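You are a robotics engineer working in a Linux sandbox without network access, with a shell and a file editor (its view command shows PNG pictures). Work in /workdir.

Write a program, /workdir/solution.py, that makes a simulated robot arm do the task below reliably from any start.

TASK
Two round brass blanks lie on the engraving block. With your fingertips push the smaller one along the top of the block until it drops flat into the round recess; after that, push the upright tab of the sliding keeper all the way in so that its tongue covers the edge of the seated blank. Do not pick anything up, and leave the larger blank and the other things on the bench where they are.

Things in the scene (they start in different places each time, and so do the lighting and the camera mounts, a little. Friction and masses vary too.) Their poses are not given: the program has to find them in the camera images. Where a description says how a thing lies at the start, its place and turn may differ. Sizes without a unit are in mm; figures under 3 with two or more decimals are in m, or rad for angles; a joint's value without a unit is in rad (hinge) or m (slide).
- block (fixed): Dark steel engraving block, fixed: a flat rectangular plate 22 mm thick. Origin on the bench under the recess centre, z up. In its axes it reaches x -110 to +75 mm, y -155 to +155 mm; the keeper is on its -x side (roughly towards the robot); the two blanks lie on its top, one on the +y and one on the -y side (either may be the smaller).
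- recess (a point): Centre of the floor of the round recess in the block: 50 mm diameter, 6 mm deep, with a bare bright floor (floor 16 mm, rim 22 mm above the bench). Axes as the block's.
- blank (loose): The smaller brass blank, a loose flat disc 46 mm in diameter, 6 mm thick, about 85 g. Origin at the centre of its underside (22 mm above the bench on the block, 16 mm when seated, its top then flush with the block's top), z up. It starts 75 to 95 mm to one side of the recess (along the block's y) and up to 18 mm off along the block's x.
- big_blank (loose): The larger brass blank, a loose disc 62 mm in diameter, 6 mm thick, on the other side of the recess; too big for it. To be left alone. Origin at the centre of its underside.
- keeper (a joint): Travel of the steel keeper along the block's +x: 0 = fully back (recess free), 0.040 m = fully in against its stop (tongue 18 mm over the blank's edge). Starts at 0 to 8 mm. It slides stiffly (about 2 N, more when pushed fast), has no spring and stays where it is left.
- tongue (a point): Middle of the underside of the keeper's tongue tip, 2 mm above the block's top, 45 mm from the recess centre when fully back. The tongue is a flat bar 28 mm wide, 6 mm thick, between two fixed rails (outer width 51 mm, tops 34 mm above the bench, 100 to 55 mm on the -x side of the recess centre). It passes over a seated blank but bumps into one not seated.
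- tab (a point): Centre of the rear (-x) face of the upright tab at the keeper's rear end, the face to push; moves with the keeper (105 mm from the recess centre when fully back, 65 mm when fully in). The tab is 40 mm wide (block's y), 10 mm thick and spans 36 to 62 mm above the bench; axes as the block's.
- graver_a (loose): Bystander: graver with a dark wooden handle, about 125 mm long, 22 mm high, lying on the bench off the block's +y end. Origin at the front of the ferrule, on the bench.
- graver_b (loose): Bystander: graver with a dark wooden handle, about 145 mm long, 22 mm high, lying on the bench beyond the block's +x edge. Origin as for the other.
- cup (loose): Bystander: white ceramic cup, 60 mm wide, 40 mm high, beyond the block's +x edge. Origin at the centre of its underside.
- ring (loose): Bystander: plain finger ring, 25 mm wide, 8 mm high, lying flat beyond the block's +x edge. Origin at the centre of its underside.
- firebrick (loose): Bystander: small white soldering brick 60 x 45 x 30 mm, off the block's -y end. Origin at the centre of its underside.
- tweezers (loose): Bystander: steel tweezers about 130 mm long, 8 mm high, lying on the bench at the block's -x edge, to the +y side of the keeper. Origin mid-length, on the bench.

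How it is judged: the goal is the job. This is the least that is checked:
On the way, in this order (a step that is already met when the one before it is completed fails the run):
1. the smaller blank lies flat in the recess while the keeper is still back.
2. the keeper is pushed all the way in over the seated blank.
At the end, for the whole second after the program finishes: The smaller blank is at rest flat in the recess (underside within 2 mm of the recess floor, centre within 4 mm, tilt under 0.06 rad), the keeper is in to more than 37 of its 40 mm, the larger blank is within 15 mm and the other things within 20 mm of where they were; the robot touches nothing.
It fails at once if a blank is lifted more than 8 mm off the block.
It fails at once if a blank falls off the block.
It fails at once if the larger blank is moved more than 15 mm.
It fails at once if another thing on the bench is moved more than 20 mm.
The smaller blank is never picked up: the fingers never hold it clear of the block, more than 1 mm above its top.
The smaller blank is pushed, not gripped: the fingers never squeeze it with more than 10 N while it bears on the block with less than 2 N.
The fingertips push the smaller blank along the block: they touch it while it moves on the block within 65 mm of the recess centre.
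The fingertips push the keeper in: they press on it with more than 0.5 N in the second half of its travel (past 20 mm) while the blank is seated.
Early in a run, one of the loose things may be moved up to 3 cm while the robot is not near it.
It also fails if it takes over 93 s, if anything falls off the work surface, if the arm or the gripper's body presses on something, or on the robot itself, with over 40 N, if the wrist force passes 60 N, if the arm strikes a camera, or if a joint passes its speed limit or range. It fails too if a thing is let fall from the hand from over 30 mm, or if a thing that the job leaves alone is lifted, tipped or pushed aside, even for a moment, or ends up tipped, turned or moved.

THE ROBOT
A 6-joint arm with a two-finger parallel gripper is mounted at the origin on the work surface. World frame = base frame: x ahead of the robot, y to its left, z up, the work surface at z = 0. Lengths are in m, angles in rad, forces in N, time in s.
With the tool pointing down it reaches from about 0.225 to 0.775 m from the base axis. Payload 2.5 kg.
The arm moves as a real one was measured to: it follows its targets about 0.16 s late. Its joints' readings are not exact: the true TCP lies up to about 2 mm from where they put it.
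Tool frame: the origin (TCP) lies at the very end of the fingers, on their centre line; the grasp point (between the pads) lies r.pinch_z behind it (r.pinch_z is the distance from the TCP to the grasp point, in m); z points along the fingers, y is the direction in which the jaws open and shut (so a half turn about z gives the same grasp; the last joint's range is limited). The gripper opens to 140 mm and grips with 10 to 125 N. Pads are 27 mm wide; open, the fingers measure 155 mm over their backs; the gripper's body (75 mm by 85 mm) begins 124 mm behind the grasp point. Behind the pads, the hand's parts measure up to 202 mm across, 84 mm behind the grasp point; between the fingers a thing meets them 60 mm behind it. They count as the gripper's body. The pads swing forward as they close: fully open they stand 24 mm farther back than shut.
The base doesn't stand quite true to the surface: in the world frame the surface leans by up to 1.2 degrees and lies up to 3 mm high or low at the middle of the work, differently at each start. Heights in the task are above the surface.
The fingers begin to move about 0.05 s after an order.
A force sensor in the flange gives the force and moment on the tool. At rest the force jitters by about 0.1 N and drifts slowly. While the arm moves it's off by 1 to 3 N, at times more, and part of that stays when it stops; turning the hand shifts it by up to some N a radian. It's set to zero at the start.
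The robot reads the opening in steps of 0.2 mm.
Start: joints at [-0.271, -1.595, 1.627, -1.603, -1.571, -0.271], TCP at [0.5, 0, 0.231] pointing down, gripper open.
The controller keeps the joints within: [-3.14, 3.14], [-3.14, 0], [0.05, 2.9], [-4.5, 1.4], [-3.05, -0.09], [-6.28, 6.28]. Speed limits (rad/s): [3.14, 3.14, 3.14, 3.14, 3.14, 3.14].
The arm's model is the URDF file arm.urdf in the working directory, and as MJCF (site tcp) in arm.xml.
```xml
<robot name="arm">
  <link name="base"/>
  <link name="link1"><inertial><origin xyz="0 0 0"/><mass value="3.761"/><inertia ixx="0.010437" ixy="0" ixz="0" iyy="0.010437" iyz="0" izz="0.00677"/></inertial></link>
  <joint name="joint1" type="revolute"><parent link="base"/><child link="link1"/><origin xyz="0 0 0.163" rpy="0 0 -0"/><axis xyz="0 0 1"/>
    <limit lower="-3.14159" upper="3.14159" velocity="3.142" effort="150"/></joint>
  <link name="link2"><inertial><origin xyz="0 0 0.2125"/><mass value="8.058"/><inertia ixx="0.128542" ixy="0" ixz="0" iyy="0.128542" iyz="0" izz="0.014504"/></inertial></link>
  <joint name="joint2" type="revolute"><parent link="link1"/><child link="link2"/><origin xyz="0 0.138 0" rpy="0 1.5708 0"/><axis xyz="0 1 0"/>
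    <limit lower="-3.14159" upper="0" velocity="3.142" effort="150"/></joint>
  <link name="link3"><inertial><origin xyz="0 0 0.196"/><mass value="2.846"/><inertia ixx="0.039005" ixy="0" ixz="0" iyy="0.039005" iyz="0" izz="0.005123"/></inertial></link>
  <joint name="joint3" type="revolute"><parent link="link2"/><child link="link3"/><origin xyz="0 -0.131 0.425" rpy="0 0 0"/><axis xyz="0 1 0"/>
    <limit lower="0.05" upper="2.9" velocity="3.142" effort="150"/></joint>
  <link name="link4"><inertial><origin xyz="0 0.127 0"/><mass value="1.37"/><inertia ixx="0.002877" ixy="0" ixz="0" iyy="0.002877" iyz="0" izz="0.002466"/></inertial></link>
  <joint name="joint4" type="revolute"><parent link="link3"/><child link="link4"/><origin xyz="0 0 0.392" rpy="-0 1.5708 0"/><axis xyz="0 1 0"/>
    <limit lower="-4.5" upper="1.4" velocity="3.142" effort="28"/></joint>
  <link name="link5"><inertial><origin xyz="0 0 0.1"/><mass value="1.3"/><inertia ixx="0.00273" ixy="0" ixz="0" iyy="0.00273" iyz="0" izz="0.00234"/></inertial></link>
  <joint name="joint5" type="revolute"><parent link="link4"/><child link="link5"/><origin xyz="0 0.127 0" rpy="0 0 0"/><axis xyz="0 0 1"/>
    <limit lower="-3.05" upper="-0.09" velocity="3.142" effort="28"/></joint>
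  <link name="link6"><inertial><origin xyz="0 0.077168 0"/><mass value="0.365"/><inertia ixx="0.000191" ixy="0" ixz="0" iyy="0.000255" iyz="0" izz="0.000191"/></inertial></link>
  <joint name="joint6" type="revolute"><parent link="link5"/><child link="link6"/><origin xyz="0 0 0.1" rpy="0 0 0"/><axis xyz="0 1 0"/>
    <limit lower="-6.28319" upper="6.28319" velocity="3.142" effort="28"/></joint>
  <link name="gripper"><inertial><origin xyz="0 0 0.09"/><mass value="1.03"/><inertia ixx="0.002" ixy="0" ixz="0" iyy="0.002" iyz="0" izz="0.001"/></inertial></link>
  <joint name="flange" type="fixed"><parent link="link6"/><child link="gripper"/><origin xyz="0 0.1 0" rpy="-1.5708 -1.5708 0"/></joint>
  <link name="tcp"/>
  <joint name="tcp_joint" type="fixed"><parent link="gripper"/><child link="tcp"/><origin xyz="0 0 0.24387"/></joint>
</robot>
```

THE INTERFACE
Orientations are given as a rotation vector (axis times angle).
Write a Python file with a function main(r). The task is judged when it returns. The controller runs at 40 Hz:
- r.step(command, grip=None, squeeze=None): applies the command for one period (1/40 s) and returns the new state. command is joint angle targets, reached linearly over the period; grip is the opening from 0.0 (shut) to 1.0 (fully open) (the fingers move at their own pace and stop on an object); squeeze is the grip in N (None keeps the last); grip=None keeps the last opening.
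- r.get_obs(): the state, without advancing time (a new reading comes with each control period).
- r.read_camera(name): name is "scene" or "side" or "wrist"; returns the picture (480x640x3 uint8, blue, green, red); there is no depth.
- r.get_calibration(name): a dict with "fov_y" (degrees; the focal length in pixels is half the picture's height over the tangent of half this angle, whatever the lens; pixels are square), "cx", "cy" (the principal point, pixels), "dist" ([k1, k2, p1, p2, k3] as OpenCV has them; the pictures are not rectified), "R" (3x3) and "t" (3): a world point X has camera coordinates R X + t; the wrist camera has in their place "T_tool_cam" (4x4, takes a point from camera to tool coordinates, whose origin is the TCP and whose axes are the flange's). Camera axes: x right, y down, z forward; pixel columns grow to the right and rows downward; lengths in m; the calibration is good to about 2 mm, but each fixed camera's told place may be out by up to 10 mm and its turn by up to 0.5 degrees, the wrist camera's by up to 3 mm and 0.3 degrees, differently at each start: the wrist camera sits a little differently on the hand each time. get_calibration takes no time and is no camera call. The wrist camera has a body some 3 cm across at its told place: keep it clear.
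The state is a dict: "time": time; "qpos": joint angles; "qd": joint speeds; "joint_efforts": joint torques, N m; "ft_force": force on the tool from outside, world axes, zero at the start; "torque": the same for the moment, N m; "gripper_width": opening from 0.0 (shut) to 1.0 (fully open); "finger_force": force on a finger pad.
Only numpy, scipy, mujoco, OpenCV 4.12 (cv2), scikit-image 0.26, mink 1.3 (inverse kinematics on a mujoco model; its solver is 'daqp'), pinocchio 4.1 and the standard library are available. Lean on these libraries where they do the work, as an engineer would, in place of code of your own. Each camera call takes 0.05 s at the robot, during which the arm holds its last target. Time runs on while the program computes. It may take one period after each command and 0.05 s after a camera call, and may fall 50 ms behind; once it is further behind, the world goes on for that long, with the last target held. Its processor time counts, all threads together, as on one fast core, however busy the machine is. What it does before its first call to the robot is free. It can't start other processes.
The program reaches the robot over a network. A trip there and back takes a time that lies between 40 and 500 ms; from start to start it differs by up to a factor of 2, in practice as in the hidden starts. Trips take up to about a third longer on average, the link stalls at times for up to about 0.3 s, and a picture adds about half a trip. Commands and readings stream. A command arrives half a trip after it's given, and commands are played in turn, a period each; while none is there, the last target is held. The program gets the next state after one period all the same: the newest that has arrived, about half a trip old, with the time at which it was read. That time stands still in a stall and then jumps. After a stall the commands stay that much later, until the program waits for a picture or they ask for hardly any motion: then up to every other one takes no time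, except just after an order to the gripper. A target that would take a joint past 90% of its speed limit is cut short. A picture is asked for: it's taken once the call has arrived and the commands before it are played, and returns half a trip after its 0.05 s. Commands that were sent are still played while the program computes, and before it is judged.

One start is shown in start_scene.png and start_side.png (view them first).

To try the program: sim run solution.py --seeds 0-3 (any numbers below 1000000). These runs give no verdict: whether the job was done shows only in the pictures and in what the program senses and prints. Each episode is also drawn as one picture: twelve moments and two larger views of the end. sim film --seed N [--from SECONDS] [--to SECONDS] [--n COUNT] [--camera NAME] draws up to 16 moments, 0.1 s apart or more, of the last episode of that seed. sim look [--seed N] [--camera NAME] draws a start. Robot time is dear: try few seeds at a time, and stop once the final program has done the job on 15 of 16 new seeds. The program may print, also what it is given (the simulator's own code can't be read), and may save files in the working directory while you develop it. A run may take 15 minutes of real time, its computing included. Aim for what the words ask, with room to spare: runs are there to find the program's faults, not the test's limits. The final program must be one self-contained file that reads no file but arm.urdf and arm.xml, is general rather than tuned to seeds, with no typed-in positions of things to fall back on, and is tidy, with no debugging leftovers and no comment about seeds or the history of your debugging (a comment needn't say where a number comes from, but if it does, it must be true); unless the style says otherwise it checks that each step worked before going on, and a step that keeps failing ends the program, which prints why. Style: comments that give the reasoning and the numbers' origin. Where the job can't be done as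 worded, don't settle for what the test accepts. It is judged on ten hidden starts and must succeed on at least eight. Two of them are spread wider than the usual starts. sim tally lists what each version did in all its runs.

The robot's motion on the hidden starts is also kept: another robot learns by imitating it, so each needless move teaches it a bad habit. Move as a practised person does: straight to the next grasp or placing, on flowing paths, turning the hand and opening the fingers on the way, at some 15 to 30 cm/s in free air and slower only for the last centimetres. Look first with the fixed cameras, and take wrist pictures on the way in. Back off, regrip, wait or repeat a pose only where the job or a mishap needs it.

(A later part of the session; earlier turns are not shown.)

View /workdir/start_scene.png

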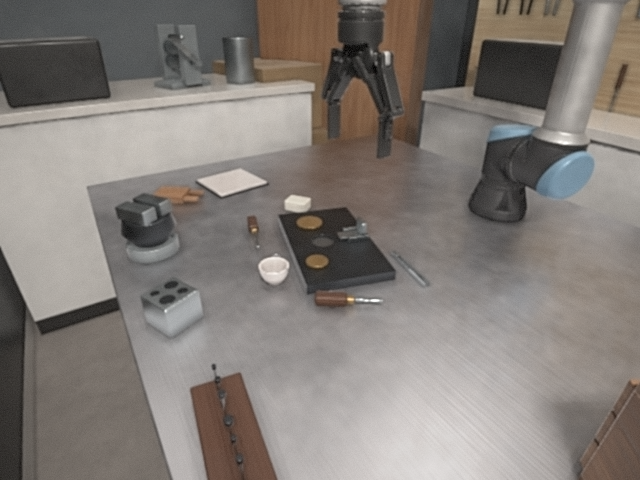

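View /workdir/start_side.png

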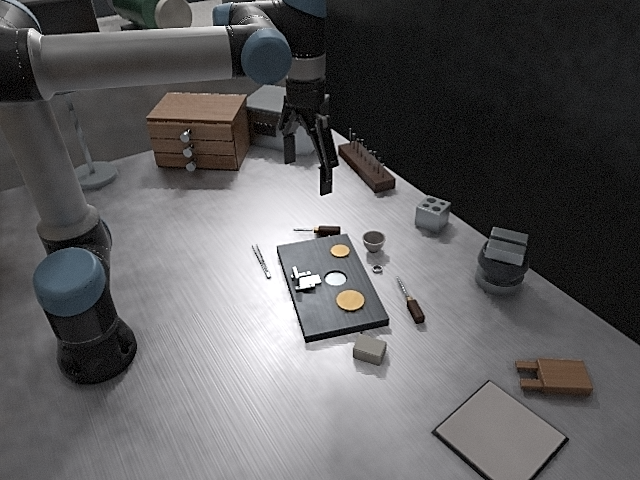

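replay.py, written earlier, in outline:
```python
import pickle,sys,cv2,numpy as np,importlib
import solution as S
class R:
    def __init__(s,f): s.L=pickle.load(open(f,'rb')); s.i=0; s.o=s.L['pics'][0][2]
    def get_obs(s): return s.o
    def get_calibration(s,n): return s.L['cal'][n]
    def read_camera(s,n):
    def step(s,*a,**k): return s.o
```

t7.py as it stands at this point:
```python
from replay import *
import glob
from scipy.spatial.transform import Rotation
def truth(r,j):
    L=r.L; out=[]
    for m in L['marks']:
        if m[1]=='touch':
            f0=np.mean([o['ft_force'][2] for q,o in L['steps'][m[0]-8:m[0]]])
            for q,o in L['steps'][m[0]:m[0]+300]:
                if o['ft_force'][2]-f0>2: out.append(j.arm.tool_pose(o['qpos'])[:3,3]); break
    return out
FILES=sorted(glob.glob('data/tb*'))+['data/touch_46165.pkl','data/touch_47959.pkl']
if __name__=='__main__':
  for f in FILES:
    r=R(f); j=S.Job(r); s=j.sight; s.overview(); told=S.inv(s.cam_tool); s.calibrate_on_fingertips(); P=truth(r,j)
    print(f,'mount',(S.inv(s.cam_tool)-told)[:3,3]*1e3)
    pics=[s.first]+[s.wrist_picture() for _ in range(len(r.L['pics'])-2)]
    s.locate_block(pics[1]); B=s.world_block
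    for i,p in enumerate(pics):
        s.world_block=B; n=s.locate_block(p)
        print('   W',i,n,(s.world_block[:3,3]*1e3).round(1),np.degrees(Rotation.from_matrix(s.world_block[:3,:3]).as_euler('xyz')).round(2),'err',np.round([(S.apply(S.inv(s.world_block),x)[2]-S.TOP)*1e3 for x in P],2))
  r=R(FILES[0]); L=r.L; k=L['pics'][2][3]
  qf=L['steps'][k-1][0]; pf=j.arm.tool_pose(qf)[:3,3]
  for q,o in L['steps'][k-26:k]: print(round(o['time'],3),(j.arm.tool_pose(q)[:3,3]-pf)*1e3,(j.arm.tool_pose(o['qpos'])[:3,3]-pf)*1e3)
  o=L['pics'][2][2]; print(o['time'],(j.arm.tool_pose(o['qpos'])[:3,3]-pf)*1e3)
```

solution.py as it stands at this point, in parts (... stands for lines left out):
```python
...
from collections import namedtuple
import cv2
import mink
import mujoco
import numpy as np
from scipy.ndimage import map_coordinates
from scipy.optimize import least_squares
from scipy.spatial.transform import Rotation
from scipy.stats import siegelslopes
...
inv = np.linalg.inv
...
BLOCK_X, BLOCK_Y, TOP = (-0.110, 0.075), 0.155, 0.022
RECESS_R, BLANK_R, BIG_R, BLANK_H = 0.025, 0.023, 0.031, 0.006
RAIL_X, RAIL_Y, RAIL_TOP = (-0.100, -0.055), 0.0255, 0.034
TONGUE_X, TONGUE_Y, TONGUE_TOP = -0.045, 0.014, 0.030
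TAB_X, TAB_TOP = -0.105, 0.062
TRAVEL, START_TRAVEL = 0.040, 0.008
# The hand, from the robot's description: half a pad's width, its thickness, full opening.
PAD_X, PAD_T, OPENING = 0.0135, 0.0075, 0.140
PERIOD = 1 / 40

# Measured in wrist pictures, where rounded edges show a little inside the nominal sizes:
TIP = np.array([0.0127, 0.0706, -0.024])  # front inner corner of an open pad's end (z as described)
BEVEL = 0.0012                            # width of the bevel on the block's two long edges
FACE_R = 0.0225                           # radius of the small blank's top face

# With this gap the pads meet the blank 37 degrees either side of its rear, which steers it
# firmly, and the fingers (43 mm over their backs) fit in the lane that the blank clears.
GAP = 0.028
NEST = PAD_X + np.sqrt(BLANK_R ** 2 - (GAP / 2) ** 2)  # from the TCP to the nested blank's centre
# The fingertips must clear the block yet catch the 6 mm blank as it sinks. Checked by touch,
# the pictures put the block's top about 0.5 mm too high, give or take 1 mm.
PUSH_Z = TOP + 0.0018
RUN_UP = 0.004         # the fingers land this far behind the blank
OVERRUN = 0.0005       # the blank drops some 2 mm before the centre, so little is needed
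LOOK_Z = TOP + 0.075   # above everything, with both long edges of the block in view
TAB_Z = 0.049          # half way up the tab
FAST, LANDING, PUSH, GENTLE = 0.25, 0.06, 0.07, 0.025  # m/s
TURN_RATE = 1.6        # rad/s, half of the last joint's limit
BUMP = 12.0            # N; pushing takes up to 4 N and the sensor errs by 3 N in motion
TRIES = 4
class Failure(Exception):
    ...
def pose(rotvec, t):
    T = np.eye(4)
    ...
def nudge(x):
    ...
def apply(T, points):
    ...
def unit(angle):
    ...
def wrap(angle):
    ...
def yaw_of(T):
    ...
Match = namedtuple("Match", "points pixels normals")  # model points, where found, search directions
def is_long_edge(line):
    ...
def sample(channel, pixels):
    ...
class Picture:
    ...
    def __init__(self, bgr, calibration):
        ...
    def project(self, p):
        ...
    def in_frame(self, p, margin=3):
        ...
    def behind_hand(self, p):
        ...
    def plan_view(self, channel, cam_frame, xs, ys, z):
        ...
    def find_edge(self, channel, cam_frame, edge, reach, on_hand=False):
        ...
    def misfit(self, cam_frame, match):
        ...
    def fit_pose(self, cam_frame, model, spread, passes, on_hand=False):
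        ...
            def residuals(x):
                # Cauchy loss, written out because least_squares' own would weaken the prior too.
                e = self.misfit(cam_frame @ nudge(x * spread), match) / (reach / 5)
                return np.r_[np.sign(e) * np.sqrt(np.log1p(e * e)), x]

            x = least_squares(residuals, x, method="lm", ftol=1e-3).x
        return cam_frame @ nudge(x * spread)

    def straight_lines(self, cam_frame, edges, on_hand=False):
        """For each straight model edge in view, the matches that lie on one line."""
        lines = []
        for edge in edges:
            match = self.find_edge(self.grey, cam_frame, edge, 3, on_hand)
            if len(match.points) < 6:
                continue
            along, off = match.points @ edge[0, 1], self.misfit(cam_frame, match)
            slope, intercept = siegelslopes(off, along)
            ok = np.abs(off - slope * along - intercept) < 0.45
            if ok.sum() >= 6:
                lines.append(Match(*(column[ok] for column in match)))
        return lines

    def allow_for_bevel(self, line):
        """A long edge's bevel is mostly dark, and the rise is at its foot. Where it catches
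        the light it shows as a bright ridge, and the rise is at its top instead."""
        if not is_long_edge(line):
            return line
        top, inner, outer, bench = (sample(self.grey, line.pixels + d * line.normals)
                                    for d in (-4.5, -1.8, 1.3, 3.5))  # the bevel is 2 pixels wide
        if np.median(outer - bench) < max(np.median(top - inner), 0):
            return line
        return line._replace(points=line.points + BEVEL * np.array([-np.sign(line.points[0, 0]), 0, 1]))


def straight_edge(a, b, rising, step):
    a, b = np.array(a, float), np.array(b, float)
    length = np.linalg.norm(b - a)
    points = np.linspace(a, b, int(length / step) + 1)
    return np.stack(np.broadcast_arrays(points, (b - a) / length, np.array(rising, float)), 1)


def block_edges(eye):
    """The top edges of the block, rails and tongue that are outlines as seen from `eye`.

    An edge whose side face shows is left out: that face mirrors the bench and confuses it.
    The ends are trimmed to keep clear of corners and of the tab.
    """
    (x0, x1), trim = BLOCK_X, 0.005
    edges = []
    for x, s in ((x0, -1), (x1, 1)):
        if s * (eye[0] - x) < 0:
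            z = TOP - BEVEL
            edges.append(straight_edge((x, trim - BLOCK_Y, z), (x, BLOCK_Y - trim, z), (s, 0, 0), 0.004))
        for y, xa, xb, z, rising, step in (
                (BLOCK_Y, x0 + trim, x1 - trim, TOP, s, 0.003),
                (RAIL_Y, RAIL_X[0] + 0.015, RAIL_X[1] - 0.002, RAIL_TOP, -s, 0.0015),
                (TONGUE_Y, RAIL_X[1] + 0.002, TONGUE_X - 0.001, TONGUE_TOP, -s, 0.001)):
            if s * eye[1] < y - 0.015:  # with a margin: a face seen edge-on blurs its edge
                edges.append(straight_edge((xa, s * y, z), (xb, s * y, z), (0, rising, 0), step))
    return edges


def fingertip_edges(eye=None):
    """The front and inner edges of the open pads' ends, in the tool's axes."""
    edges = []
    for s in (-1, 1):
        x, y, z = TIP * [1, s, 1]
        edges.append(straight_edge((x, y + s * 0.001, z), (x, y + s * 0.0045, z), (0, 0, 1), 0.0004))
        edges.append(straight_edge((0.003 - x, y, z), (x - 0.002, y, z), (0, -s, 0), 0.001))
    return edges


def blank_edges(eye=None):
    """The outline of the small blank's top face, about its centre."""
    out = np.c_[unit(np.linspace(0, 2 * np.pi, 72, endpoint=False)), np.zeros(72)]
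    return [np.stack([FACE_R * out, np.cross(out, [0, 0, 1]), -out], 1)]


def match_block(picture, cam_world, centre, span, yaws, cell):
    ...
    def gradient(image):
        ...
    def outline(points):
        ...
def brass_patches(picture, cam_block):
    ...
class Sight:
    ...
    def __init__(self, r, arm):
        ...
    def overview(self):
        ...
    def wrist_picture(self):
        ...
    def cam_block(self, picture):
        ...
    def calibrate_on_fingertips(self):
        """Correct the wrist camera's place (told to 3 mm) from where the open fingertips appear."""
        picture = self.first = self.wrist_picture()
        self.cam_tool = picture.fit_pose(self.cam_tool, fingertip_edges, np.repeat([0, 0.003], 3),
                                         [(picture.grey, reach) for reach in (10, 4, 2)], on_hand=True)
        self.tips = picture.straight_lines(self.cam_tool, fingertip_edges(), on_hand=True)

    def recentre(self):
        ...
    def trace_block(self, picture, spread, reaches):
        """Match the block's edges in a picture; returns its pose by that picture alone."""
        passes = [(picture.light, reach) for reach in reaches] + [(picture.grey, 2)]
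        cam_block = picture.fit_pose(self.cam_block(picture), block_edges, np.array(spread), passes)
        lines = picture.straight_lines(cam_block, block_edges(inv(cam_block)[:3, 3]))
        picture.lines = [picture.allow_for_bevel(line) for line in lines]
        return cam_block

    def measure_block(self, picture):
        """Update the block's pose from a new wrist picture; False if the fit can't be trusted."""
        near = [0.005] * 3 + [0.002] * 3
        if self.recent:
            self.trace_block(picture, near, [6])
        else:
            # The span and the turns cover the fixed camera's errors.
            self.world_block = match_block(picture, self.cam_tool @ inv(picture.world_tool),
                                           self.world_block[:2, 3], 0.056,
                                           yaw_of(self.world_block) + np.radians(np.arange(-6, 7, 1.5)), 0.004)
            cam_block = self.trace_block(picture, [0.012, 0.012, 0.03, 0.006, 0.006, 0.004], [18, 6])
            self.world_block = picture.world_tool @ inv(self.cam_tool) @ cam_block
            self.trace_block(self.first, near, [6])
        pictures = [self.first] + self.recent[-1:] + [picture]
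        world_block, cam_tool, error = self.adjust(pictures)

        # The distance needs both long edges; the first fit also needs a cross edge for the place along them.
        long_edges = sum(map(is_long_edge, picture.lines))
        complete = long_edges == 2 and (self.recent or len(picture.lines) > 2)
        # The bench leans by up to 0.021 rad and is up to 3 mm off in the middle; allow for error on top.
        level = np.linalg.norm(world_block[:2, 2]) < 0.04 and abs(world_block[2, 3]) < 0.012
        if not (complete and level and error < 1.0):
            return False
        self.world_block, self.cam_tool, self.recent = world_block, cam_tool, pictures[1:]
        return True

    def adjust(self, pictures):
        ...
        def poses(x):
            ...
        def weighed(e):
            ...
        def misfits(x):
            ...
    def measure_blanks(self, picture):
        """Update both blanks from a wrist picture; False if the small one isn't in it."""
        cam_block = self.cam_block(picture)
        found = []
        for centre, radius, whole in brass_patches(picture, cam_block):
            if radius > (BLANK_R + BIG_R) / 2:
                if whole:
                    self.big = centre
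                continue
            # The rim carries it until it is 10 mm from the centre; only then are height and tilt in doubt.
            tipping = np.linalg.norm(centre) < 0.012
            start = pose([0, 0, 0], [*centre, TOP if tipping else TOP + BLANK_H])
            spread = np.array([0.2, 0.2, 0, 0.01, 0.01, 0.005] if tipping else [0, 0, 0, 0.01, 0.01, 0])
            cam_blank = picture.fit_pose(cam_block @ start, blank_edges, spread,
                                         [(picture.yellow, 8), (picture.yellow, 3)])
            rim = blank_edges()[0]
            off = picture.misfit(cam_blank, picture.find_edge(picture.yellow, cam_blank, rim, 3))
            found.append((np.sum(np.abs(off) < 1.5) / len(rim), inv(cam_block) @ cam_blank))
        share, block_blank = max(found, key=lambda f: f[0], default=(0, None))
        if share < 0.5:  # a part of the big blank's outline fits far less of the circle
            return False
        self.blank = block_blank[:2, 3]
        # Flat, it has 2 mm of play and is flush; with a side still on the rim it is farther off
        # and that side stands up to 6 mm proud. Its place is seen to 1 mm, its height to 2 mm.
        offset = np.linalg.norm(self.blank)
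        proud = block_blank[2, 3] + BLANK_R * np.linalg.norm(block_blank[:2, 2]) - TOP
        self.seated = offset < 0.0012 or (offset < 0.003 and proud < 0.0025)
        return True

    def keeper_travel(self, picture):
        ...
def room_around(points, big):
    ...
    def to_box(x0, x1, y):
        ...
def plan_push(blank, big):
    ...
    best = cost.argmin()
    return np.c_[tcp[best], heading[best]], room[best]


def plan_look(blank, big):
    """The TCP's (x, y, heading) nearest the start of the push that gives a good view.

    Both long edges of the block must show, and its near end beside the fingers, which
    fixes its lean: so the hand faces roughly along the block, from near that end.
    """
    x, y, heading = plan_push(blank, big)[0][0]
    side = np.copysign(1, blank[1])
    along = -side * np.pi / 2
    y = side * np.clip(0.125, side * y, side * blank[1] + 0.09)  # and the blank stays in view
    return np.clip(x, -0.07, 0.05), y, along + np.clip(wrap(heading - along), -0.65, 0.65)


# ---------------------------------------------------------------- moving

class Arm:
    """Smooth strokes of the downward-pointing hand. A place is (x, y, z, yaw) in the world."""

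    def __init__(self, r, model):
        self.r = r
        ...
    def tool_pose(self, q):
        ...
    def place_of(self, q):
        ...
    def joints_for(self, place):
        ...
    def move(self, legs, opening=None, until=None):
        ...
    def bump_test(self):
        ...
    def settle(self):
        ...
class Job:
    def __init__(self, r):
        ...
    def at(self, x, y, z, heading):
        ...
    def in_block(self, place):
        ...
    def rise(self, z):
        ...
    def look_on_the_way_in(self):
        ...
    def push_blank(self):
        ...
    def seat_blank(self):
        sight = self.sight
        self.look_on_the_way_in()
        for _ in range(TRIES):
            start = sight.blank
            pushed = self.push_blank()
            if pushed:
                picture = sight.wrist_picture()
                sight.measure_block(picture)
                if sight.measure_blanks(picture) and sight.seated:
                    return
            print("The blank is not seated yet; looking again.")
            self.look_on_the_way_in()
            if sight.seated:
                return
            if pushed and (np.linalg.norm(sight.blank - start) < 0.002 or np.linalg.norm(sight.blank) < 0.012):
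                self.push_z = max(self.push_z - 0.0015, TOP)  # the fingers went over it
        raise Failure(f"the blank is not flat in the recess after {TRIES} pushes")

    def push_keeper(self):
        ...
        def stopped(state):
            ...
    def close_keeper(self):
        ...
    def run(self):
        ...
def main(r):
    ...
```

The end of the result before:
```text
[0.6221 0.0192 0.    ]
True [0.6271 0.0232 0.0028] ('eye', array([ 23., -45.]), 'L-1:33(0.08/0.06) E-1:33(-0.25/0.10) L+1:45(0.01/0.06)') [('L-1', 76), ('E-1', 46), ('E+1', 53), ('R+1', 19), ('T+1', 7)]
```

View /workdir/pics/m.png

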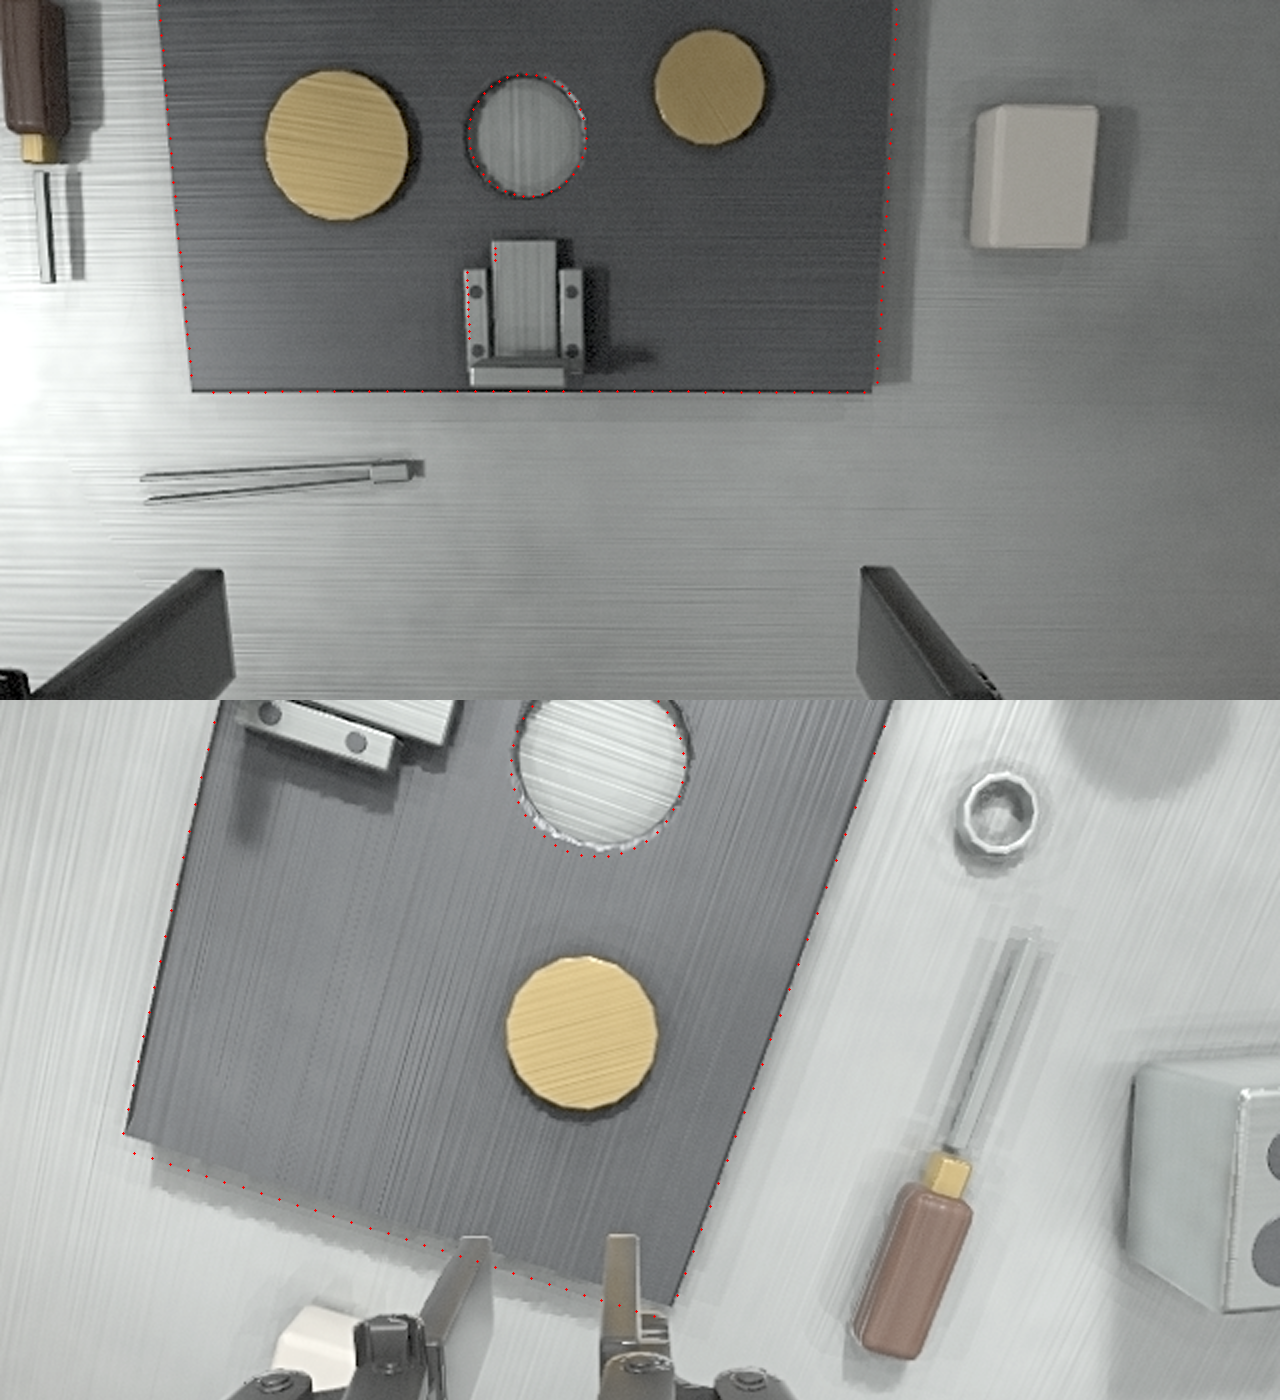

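```bash
cd /workdir; cat > t21.py <<'EOF'
from replay import *
import glob
acc=[];C=[];T_=[]
for f in sorted(glob.glob('data/v2*')+glob.glob('data/[fg]*')):
    r=R(f); j=S.Job(r); s=j.sight; s.overview(); s.calibrate_on_fingertips(); s.recentre()
    for i in (2,3):
        p=s.wrist_picture(); s.measure_block(p)
        if not any(abs(l.points[0,1])==S.RAIL_Y for l in p.lines): continue
        xs=np.arange(-.11,-.04,.0002); ys=np.arange(-.035,.035,.0002)
        v,ok=p.plan_view(p.grey,s.cam_block(p),xs,ys,S.RAIL_TOP)
        if not ok.all(): continue
        v=v/np.percentile(v,90); acc.append(v); c=[]
        for x0 in(-.065,-.089):
          for y0 in(-.0205,.0205):
            X,Y=np.meshgrid(xs,ys,indexing='ij'); m=np.hypot(X-x0,(Y-y0)*1.15)<.0052
            hi=np.percentile(v[m],85); lo=np.percentile(v[m],10); d=m&(v<(hi+lo)/2)
            c+=[X[d].mean(),Y[d].mean(),np.sqrt(d.sum()/np.pi)*.0002]
        C.append(c)
C=np.array(C)*1e3; print(len(C)); print(np.median(C,0).reshape(4,3)); print(np.median(abs(C-np.median(C,0)),0).reshape(4,3))
cv2.imwrite('pics/m.png',np.clip(np.vstack([np.hstack([np.median(acc,0)]+acc[:3]),np.hstack(acc[3:7])])*200,0,255).astype(np.uint8))
EOF
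python3 t21.py
```

View /workdir/pics/m.png

```text
5
[[-65.0049 -21.1565   3.0674]
 [-64.994   19.8798   3.1975]
 [-90.2871 -20.9496   3.3321]
 [-90.1125  19.9      3.2332]]
[[0.3268 0.3127 0.0842]
 [0.3156 0.4414 0.065 ]
 [0.4119 0.4618 0.2928]
 [0.3037 0.1907 0.1046]]
Traceback (most recent call last):
  File "/workdir/t21.py", line 20, in <module>
    cv2.imwrite('pics/m.png',np.clip(np.vstack([np.hstack([np.median(acc,0)]+acc[:3]),np.hstack(acc[3:7])])*200,0,255).astype(np.uint8))
                                     ~~~~~~~~~^^^^^^^^^^^^^^^^^^^^^^^^^^^^^^^^^^^^^^^^^^^^^^^^^^^^^^^^^^^^^
ValueError: all the input array dimensions except for the concatenation axis must match exactly, but along dimension 1, the array at index 0 has size 1400 and the array at index 1 has size 700
```

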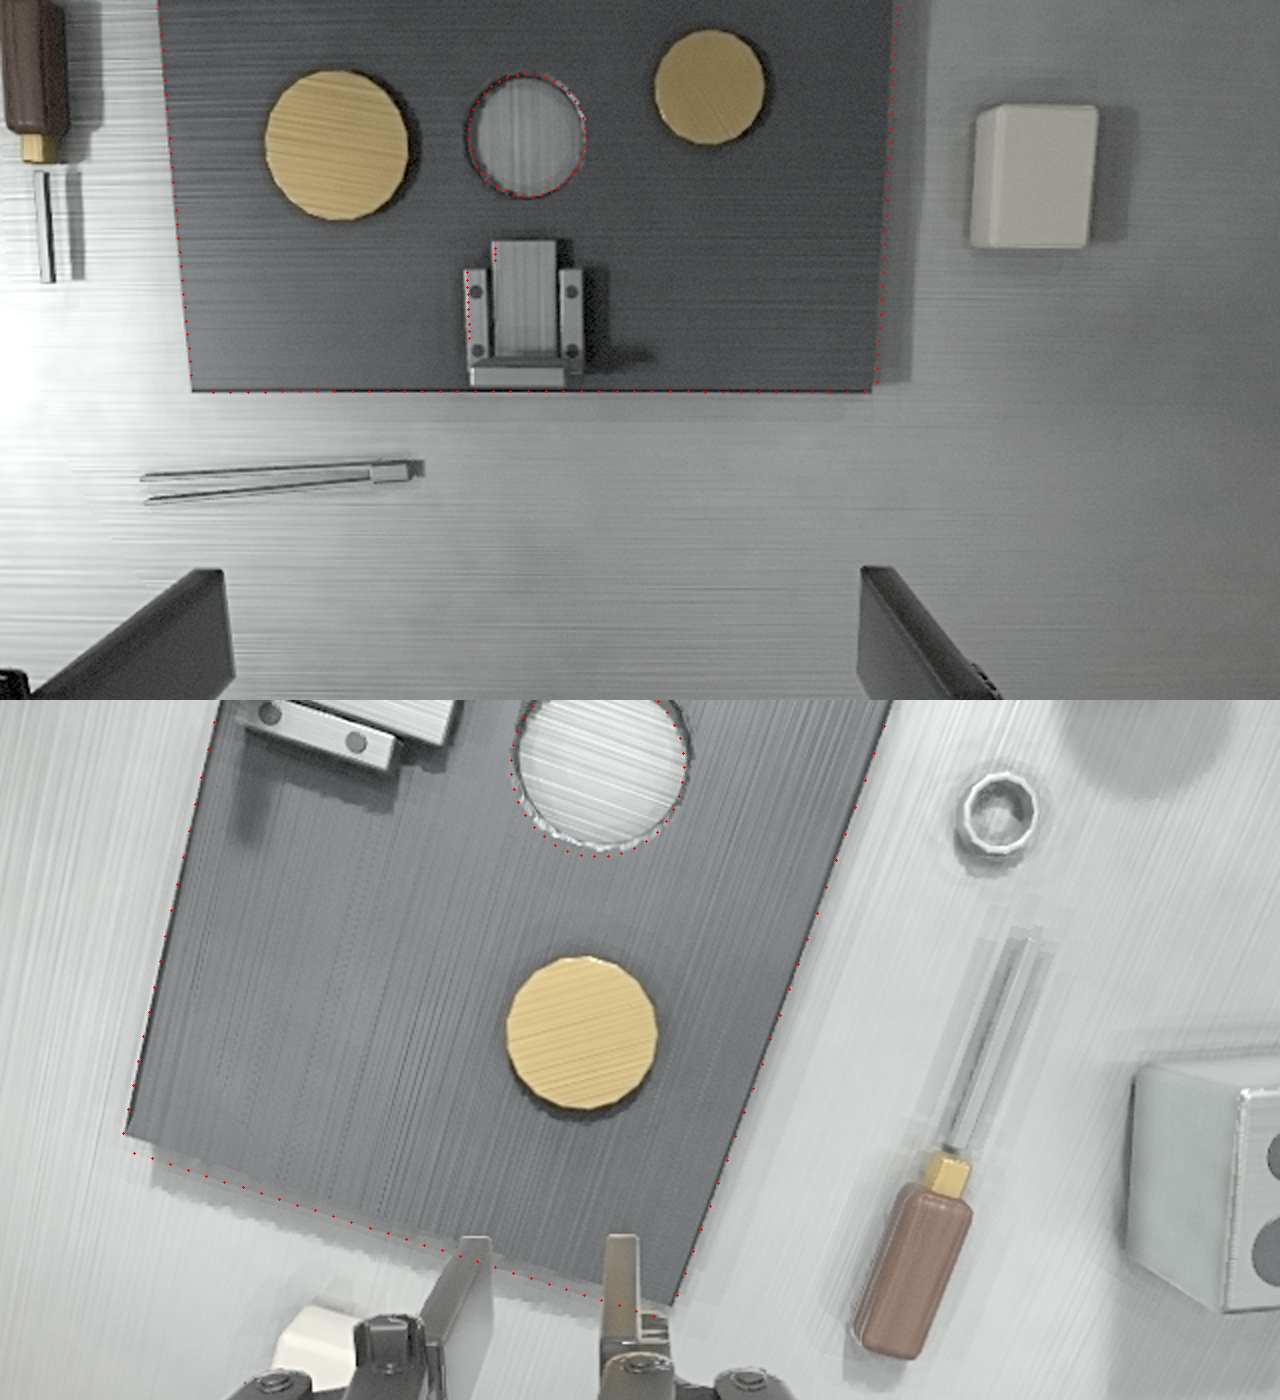

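```bash
cd /workdir; cp solution.py old3.py; python3 - <<'EOF'
s=open('/workdir/solution.py').read()
def rep(a,b):
    global s
    assert s.count(a)==1,a
    s=s.replace(a,b)
def between(a,b,new):
    global s
    i=s.index(a); j=s.index(b,i); s=s[:i]+new+s[j:]
rep("""radius of the small blank's top face
""","""radius of the small blank's top face
SCREW_X, SCREW_Y, SCREW_R = (-0.090, -0.065), 0.0205, 0.003  # the dark screw heads on the rails

# The rim carries the blank until their centres are sqrt(25^2 - 23^2) = 10 mm apart; plus a margin.
TIPPING = 0.012
""")
between("    def straight_lines","    def allow_for_bevel",'''    def clean_matches(self, cam_frame, edges, on_hand=False):
        """For each model edge in view, the matches that keep to its shape."""
        lines = []
        for edge in edges:
            match = self.find_edge(self.grey, cam_frame, edge, 3, on_hand)
            if len(match.points) < 6:
                continue
            off = self.misfit(cam_frame, match)
            if np.allclose(edge[:, 1], edge[0, 1]):  # straight: may be shifted and turned
                along = match.points @ edge[0, 1]
                slope, intercept = siegelslopes(off, along)
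                ok = np.abs(off - slope * along - intercept) < 0.45
            else:  # round: may be shifted and swollen, and counts only if nearly whole
                basis = np.c_[match.normals, np.ones(len(off))]
                ok = np.abs(off - basis @ np.linalg.lstsq(basis, off, rcond=None)[0]) < 0.45
                ok &= ok.sum() > 0.8 * len(edge)
            if ok.sum() >= 6:
                lines.append(Match(*(column[ok] for column in match)))
        return lines

    def slide(self, cam_block):
        """Shift the block along its y to where all its cross edges and screws agree best.

        An end edge alone is easily mistaken for the edge of the shadow beside it.
        """
        marks = [edge for edge in block_marks(inv(cam_block)[:3, 3]) if np.ptp(edge[:, 0, 0]) > 0]
        points, _, rising = np.concatenate(marks).transpose(1, 0, 2)
        shifts = np.arange(-0.015, 0.015, 0.0004)[:, None] * [0, 1, 0]
        dark, bright = (apply(cam_block, points + shifts[:, None] + d * rising) for d in (-0.0008, 0.0008))
        rise = sample(self.light, self.project(bright)) - sample(self.light, self.project(dark))
        score = (np.clip(rise, -25, 25) * (self.in_frame(dark) & ~self.behind_hand(dark))).sum(1)
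        return cam_block @ pose([0, 0, 0], shifts[score.argmax()])

''')
s=s.replace("straight_lines(","clean_matches(")
rep("def block_edges(eye):",'''def round_edge(centre, radius, outward, count):
    """A level circle; the picture gets brighter outward (+1) or inward (-1)."""
    out = np.c_[unit(np.linspace(0, 2 * np.pi, count, endpoint=False)), np.zeros(count)]
    return np.stack([centre + radius * out, np.cross(out, [0, 0, 1]), outward * out], 1)


def block_edges(eye):''')
rep("def fingertip_edges",'''def block_marks(eye):
    """The block's edges and its screws, which are crisp in any light but too small for a wide search."""
    return block_edges(eye) + [round_edge((x, y, RAIL_TOP), SCREW_R, 1, 16)
                               for x in SCREW_X for y in (-SCREW_Y, SCREW_Y)]


def fingertip_edges''')
rep("""    out = np.c_[unit(np.linspace(0, 2 * np.pi, 72, endpoint=False)), np.zeros(72)]
    return [np.stack([FACE_R * out, np.cross(out, [0, 0, 1]), -out], 1)]
""","""    return [round_edge((0, 0, 0), FACE_R, -1, 72)]
""")
between("        passes = [(picture.light, reach) for reach in reaches]","        picture.lines = [picture.allow","""        spread = np.array(spread)
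        cam_block = picture.fit_pose(self.cam_block(picture), block_edges, spread,
                                     [(picture.light, reach) for reach in reaches])
        cam_block = picture.fit_pose(picture.slide(cam_block), block_marks, spread, [(picture.grey, 3)])
        lines = picture.clean_matches(cam_block, block_marks(inv(cam_block)[:3, 3]))
""")
rep("""        # The distance needs both long edges; the first fit also needs a cross edge for the place along them.
        long_edges = sum(map(is_long_edge, picture.lines))
        complete = long_edges == 2 and (self.recent or len(picture.lines) > 2)
""","""        # The distance needs both long edges, and the place along them some part of the keeper.
        complete = (sum(map(is_long_edge, picture.lines)) == 2
                    and any(line.points[0, 2] >= TONGUE_TOP for line in picture.lines))
""")
rep("""            # The rim carries it until it is 10 mm from the centre; only then are height and tilt in doubt.
            tipping = np.linalg.norm(centre) < 0.012
""","""            tipping = np.linalg.norm(centre) < TIPPING  # only then are its height and tilt in doubt
""")
rep("np.linalg.norm(sight.blank) < 0.012)","np.linalg.norm(sight.blank) < TIPPING)")
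between("    Both long edges of the block must show","# ---------------------------------------------------------------- moving",'''    Both long edges of the block must show, the keeper, and the near end beside the fingers,
    which fixes the block's lean. From LOOK_Z the camera sees from the TCP to 14 cm ahead,
    so the hand faces roughly along the block from about 12 cm short of the recess.
    """
    side = -np.sign(big[1])
    along = -side * np.pi / 2
    if np.linalg.norm(blank) < TIPPING:
        return 0.0, side * 0.09, along
    x, _, heading = plan_push(blank, big)[0][0]
    y = side * np.clip(0.122, side * blank[1] + 0.012, side * blank[1] + 0.09)  # the blank stays in view
    return np.clip(x, -0.07, 0.04), y, along + np.clip(wrap(heading - along), -0.65, 0.65)


''')
rep("The TCP's (x, y, heading) nearest the start","A TCP (x, y, heading) near the start")
open('/workdir/solution.py','w').write(s)
EOF
cat > t22.py <<'EOF'
from t7 import *
import glob,time
def name(l):
    p=l.points
    if np.ptp(p[:,0])==0: return 'L%+d'%np.sign(p[0,0])
    if np.ptp(p[:,1])>0: return 'S'
    return {0.155:'E',0.0255:'R',0.014:'T'}[round(abs(p[0,1]),4)]+'%+d'%np.sign(p[0,1])
SC=[]
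for f in FILES+sorted(glob.glob('data/v[234]*')+glob.glob('data/[fg]*')):
    r=R(f); j=S.Job(r); s=j.sight; s.overview(); s.calibrate_on_fingertips(); s.recentre(); P=truth(r,j); print(f)
    n=len(r.L['pics']); last=n if f in FILES[-2:]+['data/tb_45886.pkl'] else n-1; B0=None
    for i in range(2,last):
        t=time.process_time(); p=s.wrist_picture()
        if i==2 and f in FILES: k=r.L['pics'][2][3]; q=r.L['steps']; p.world_tool=j.arm.tool_pose(q[k-1][0]-(q[k-25][0]-q[k-26][0])/.025*.0035)
        ok=s.measure_block(p),s.measure_blanks(p); T=s.cam_block(p); B0=s.world_block if B0 is None else B0
        print('  ',ok,'shift',((S.inv(B0)@s.world_block)[:3,3]*1e3).round(1),'zerr',np.round([(S.apply(S.inv(s.world_block),x)[2]-S.TOP)*1e3 for x in P],1),(s.blank*1e3).round(1),s.seated,' '.join('%s(%.1f)'%(name(l),np.sqrt(np.mean(p.misfit(T,l)**2))) for l in p.lines),'%.2fs'%(time.process_time()-t))
        SC+=[p.misfit(T,l).mean() for l in p.lines if name(l)=='S']
    if last<n: print('   keeper %.1f'%(s.keeper_travel(s.wrist_picture())*1e3))
print(np.mean(SC),np.std(SC))
EOF
python3 t22.py
```

```text
data/tb_43518.pkl
   (True, True) shift [0. 0. 0.] zerr [-0.9 -0.5] [-16.4 -93. ] False L-1(0.1) E-1(0.5) L+1(0.2) T+1(0.4) S(0.4) 0.14s
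   (False, True) shift [0. 0. 0.] zerr [-0.9 -0.5] [-1.2  2.3] True L-1(2.6) T-1(2.8) L+1(2.2) S(2.1) 0.12s
   keeper 39.6
data/tb_45193.pkl
   (False, True) shift [ 0. -0.  0.] zerr [2.9 3.2] [ -8.2 -68.5] False L-1(0.1) L+1(1.6) R+1(0.2) T+1(0.6) S(0.3) S(0.6) 0.13s
   (False, True) shift [-0.4  0.5  1.6] zerr [0.8 1.5] [2.4 2.2] False L-1(0.3) R-1(0.2) T-1(0.4) L+1(1.9) S(1.3) S(0.9) 0.13s
Traceback (most recent call last):
  File "/workdir/t22.py", line 18, in <module>
    if last<n: print('   keeper %.1f'%(s.keeper_travel(s.wrist_picture())*1e3))
                                       ~~~~~~~~~~~~~~~^^^^^^^^^^^^^^^^^^^
  File "/workdir/solution.py", line 512, in keeper_travel
    world_block, cam_tool, _ = self.adjust([self.first, self.recent[-1], picture])
                                                        ~~~~~~~~~~~^^^^
IndexError: list index out of range
```

```bash
cd /workdir; python3 - <<'EOF'
s=open('t22.py').read()
s=s.replace("T=s.cam_block(p); B0","Bq,cq,_=s.adjust([s.first]+[x for x in s.recent if x is not p][-1:]+[p]); T=cq@S.inv(p.world_tool)@Bq; B0")
s=s.replace("if last<n:","if last<n and s.recent:")
open('t22.py','w').write(s)
EOF
python3 t22.py
```

```text
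data/tb_43518.pkl
   (True, True) shift [0. 0. 0.] zerr [-0.9 -0.5] [-16.4 -93. ] False L-1(0.1) E-1(0.5) L+1(0.2) T+1(0.4) S(0.4) 0.18s
   (False, True) shift [0. 0. 0.] zerr [-0.9 -0.5] [-1.2  2.3] True L-1(0.3) T-1(1.4) L+1(0.1) S(0.2) 0.22s
   keeper 39.6
data/tb_45193.pkl
   (False, True) shift [ 0. -0.  0.] zerr [2.9 3.2] [ -8.2 -68.5] False L-1(0.2) L+1(0.1) R+1(0.8) T+1(1.2) S(0.2) S(0.2) 0.17s
   (False, True) shift [-0.4  0.5  1.6] zerr [0.8 1.5] [2.4 2.2] False L-1(0.2) R-1(1.0) T-1(1.1) L+1(0.2) S(0.3) S(0.2) 0.16s
data/tb_45684.pkl
   (True, True) shift [-0.  0.  0.] zerr [-1.1 -1.2] [ 2.6 42.7] False L-1(0.1) L+1(0.2) R+1(0.2) T+1(0.5) S(0.2) S(0.3) S(0.3) S(0.2) 0.18s
   (False, True) shift [-0.  0.  0.] zerr [-1.1 -1.2] [-0.7 -1.1] True L-1(0.2) L+1(0.3) R+1(1.2) T+1(1.1) S(0.3) S(0.2) S(0.2) S(0.2) 0.20s
   keeper 36.4
data/tb_45886.pkl
   (False, True) shift [-0. -0. -0.] zerr [0.7 0.5] [-70.3  83.8] False L-1(0.1) R-1(1.2) T-1(1.0) L+1(0.8) E+1(0.2) S(0.2) S(0.4) S(0.4) 0.20s
   (True, True) shift [1.5 0.6 0.9] zerr [-0.6 -0.5] [ 0.6 -2. ] True L-1(0.1) L+1(0.3) T+1(0.8) S(0.3) S(0.3) S(0.4) 0.19s
data/tb_49793.pkl
   (False, True) shift [ 0. -0.  0.] zerr [-0.7 -0.8] [ 30.5 117.2] False L-1(0.1) L+1(0.2) E+1(0.2) 0.16s
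   (False, True) shift [ 1.2 -0.6 -0.7] zerr [-0.1 -0.1] [0.1 0.4] True L-1(0.3) L+1(0.2) R+1(0.8) T+1(1.1) S(0.5) S(0.2) 0.17s
data/touch_46165.pkl
   (True, True) shift [ 0.  0. -0.] zerr [-0.7 -1. ] [ -73.6 -115.3] False L-1(0.2) E-1(0.2) L+1(0.2) R+1(0.9) S(0.2) S(0.3) S(0.3) 0.21s
   (True, True) shift [-0.6 -0.1 -0.2] zerr [-0.7 -0.8] [ -73.4 -115.1] False L-1(0.3) E-1(0.4) L+1(0.2) S(0.3) S(0.3) 0.21s
data/touch_47959.pkl
   (True, True) shift [ 0.  0. -0.] zerr [-0.8 -0.4] [-18.6 -87.3] False L-1(0.2) E-1(0.4) L+1(0.3) R+1(0.1) T+1(0.1) S(0.5) S(0.2) 0.22s
   (True, True) shift [ 0.1  0.2 -0.5] zerr [-0.3  0.1] [-18.5 -87.4] False L-1(0.3) E-1(0.6) L+1(0.4) T+1(0.7) S(0.2) S(0.3) 0.21s
data/fhigh_47584.pkl
   (True, True) shift [ 0.  0. -0.] zerr [] [   7.7 -107.1] False L-1(0.2) E-1(0.4) L+1(0.2) S(0.2) S(0.4) 0.17s
   (False, False) shift [ 0.  0. -0.] zerr [] [   7.7 -107.1] False L-1(0.2) R-1(1.1) T-1(1.1) L+1(0.1) S(0.2) 0.18s
   (True, True) shift [ 0.  -0.2  0.1] zerr [] [   7.6 -107.1] False L-1(0.2) E-1(0.4) L+1(0.2) S(0.2) S(0.5) 0.20s
   (False, True) shift [ 0.  -0.2  0.1] zerr [] [-0.3 -1.6] False L-1(0.3) R-1(1.5) T-1(1.5) L+1(0.4) S(0.3) S(0.2) 0.20s
   keeper 39.8
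data/flow_48613.pkl
   (True, True) shift [ 0.  0. -0.] zerr [] [  22.  -100.6] False L-1(0.5) E-1(0.3) L+1(0.2) S(0.3) 0.20s
   (False, True) shift [ 0.  0. -0.] zerr [] [-0.5  0.4] True L-1(0.6) R-1(1.5) T-1(1.8) L+1(0.3) S(0.3) S(0.4) 0.24s
   (False, True) shift [ 0.  0. -0.] zerr [] [0.8 1. ] True L-1(0.4) R-1(1.0) T-1(1.2) L+1(0.2) S(0.2) S(0.2) 0.24s
   keeper 39.8
data/fshort_47856.pkl
   (True, True) shift [0. 0. 0.] zerr [] [-17.  -95.9] False L-1(0.3) E-1(0.3) L+1(0.1) R+1(0.3) T+1(0.5) S(0.2) S(0.3) S(0.2) 0.19s
   (False, True) shift [0. 0. 0.] zerr [] [-0.9  2. ] True L-1(0.4) R-1(1.5) T-1(1.7) L+1(0.4) S(0.2) S(0.2) S(0.3) 0.27s
   keeper 39.8
data/fside_46151.pkl
   (False, True) shift [ 0. -0.  0.] zerr [] [-56.2  98.6] False L-1(0.2) R-1(1.1) T-1(1.1) L+1(0.7) E+1(0.3) S(0.3) S(0.3) 0.19s
   (True, True) shift [0.7 0.3 0.7] zerr [] [ 0.1 -0.7] True L-1(0.2) L+1(0.1) S(0.3) 0.17s
   keeper 39.8
data/ghigh_47584.pkl
   (True, True) shift [ 0.  0. -0.] zerr [] [   7.7 -107.2] False L-1(0.3) E-1(0.4) L+1(0.2) S(0.2) S(0.4) 0.17s
   (False, True) shift [ 0.  0. -0.] zerr [] [-0.9 -0. ] True L-1(0.4) R-1(1.4) T-1(1.5) L+1(0.6) S(0.3) S(0.2) S(0.2) S(0.3) 0.21s
   keeper 39.8
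data/glow_48613.pkl
   (True, True) shift [0. 0. 0.] zerr [] [  22.  -100.6] False L-1(0.5) E-1(0.3) L+1(0.2) S(0.3) 0.21s
   (True, True) shift [-0.   0.   0.1] zerr [] [ 16.  -67.9] False L-1(0.5) E-1(0.3) L+1(0.3) S(0.2) 0.22s
   (False, True) shift [-0.   0.   0.1] zerr [] [-0.6  0.2] True L-1(0.6) R-1(1.5) T-1(1.8) L+1(0.3) S(0.3) S(0.4) 0.23s
   keeper 39.8
data/gshort_46403.pkl
   (False, True) shift [0. 0. 0.] zerr [] [-57.2  93.2] False L-1(0.2) R-1(1.2) T-1(1.0) L+1(0.6) E+1(0.3) S(0.3) S(0.3) 0.20s
   (False, True) shift [ 1.2 -0.   1. ] zerr [] [-4.4  8.8] False L-1(0.1) L+1(0.2) T+1(1.2) S(0.2) 0.18s
   (True, True) shift [1.  0.4 0.9] zerr [] [ 1.2 -0.5] False L-1(0.1) R-1(0.7) T-1(0.9) L+1(0.5) E+1(0.3) S(0.3) S(0.2) 0.20s
   keeper 39.4
data/v2_44355.pkl
   (True, True) shift [ 0. -0.  0.] zerr [] [-23.7 111.6] False L-1(0.1) L+1(0.2) E+1(0.3) S(0.2) 0.18s
   (True, True) shift [ 1.2 -0.1  0.3] zerr [] [-0.  -0.2] True L-1(0.3) L+1(0.1) R+1(0.8) T+1(0.9) S(0.3) 0.20s
   keeper 39.4
data/v2_45870.pkl
   (True, True) shift [-0.  0.  0.] zerr [] [22. 57.] False L-1(0.2) L+1(0.1) E+1(0.3) S(0.3) S(0.2) 0.21s
   (True, True) shift [ 0.5 -0.5  0.1] zerr [] [-0.8 -1. ] True L-1(0.2) L+1(0.2) R+1(0.7) T+1(0.6) S(0.2) S(0.3) S(0.4) S(0.1) 0.24s
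   keeper 39.2
data/v2_45886.pkl
   (False, True) shift [ 0. -0.  0.] zerr [] [-70.2  83.9] False L-1(0.1) R-1(1.1) T-1(0.9) L+1(0.7) E+1(0.4) S(0.2) S(0.3) 0.20s
   (True, True) shift [1.5 1.5 1.7] zerr [] [ 1.1 -1.8] True L-1(0.1) L+1(0.4) T+1(0.8) S(0.2) S(0.3) S(0.3) 0.18s
   keeper 39.4
data/v2_46165.pkl
   (True, True) shift [ 0. -0. -0.] zerr [] [ -73.6 -115.2] False L-1(0.1) E-1(0.2) L+1(0.1) R+1(1.0) S(0.2) S(0.2) S(0.3) 0.22s
   (True, True) shift [-1.6  1.  -0.2] zerr [] [0.6 1.2] True L-1(0.4) L+1(0.1) S(0.2) 0.23s
   keeper 40.2
data/v2_47349.pkl
   (False, True) shift [ 0. -0. -0.] zerr [] [ 4.5 49.4] False L-1(0.2) R-1(1.4) T-1(1.1) L+1(0.4) E+1(0.2) S(0.2) S(0.3) S(0.4) S(0.3) 0.23s
   (True, True) shift [ 0.2 -1.   1.2] zerr [] [-0.1 -1. ] True L-1(0.2) L+1(0.2) R+1(0.8) T+1(0.7) S(0.2) S(0.2) S(0.3) S(0.2) 0.20s
   keeper 39.4
data/v2_48286.pkl
   (True, True) shift [0. 0. 0.] zerr [] [  36.1 -101.7] False L-1(0.4) E-1(0.4) L+1(0.3) S(0.3) S(0.3) 0.20s
   (False, True) shift [0. 0. 0.] zerr [] [-0.4 -0.2] True L-1(0.6) R-1(1.6) T-1(1.5) L+1(0.3) S(0.4) S(0.2) S(0.2) S(0.2) 0.29s
   keeper 39.8
data/v3_48610.pkl
   (False, True) shift [-0.  0. -0.] zerr [] [ 19.2 -78.3] False L-1(1.1) E-1(0.9) L+1(0.6) S(0.3) 0.20s
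   (False, True) shift [-0.6  0.6  0.3] zerr [] [-0.1  0.6] True L-1(0.5) R-1(1.5) T-1(1.4) L+1(0.4) S(0.2) S(0.2) S(0.3) 0.21s
   (False, True) shift [-0.7  0.3  0.5] zerr [] [-0.1  0.7] True L-1(0.2) R-1(1.2) T-1(1.2) L+1(0.4) R+1(0.2) S(0.4) S(0.2) S(0.2) 0.18s
0.0896420936156181 0.18485031908322794
```

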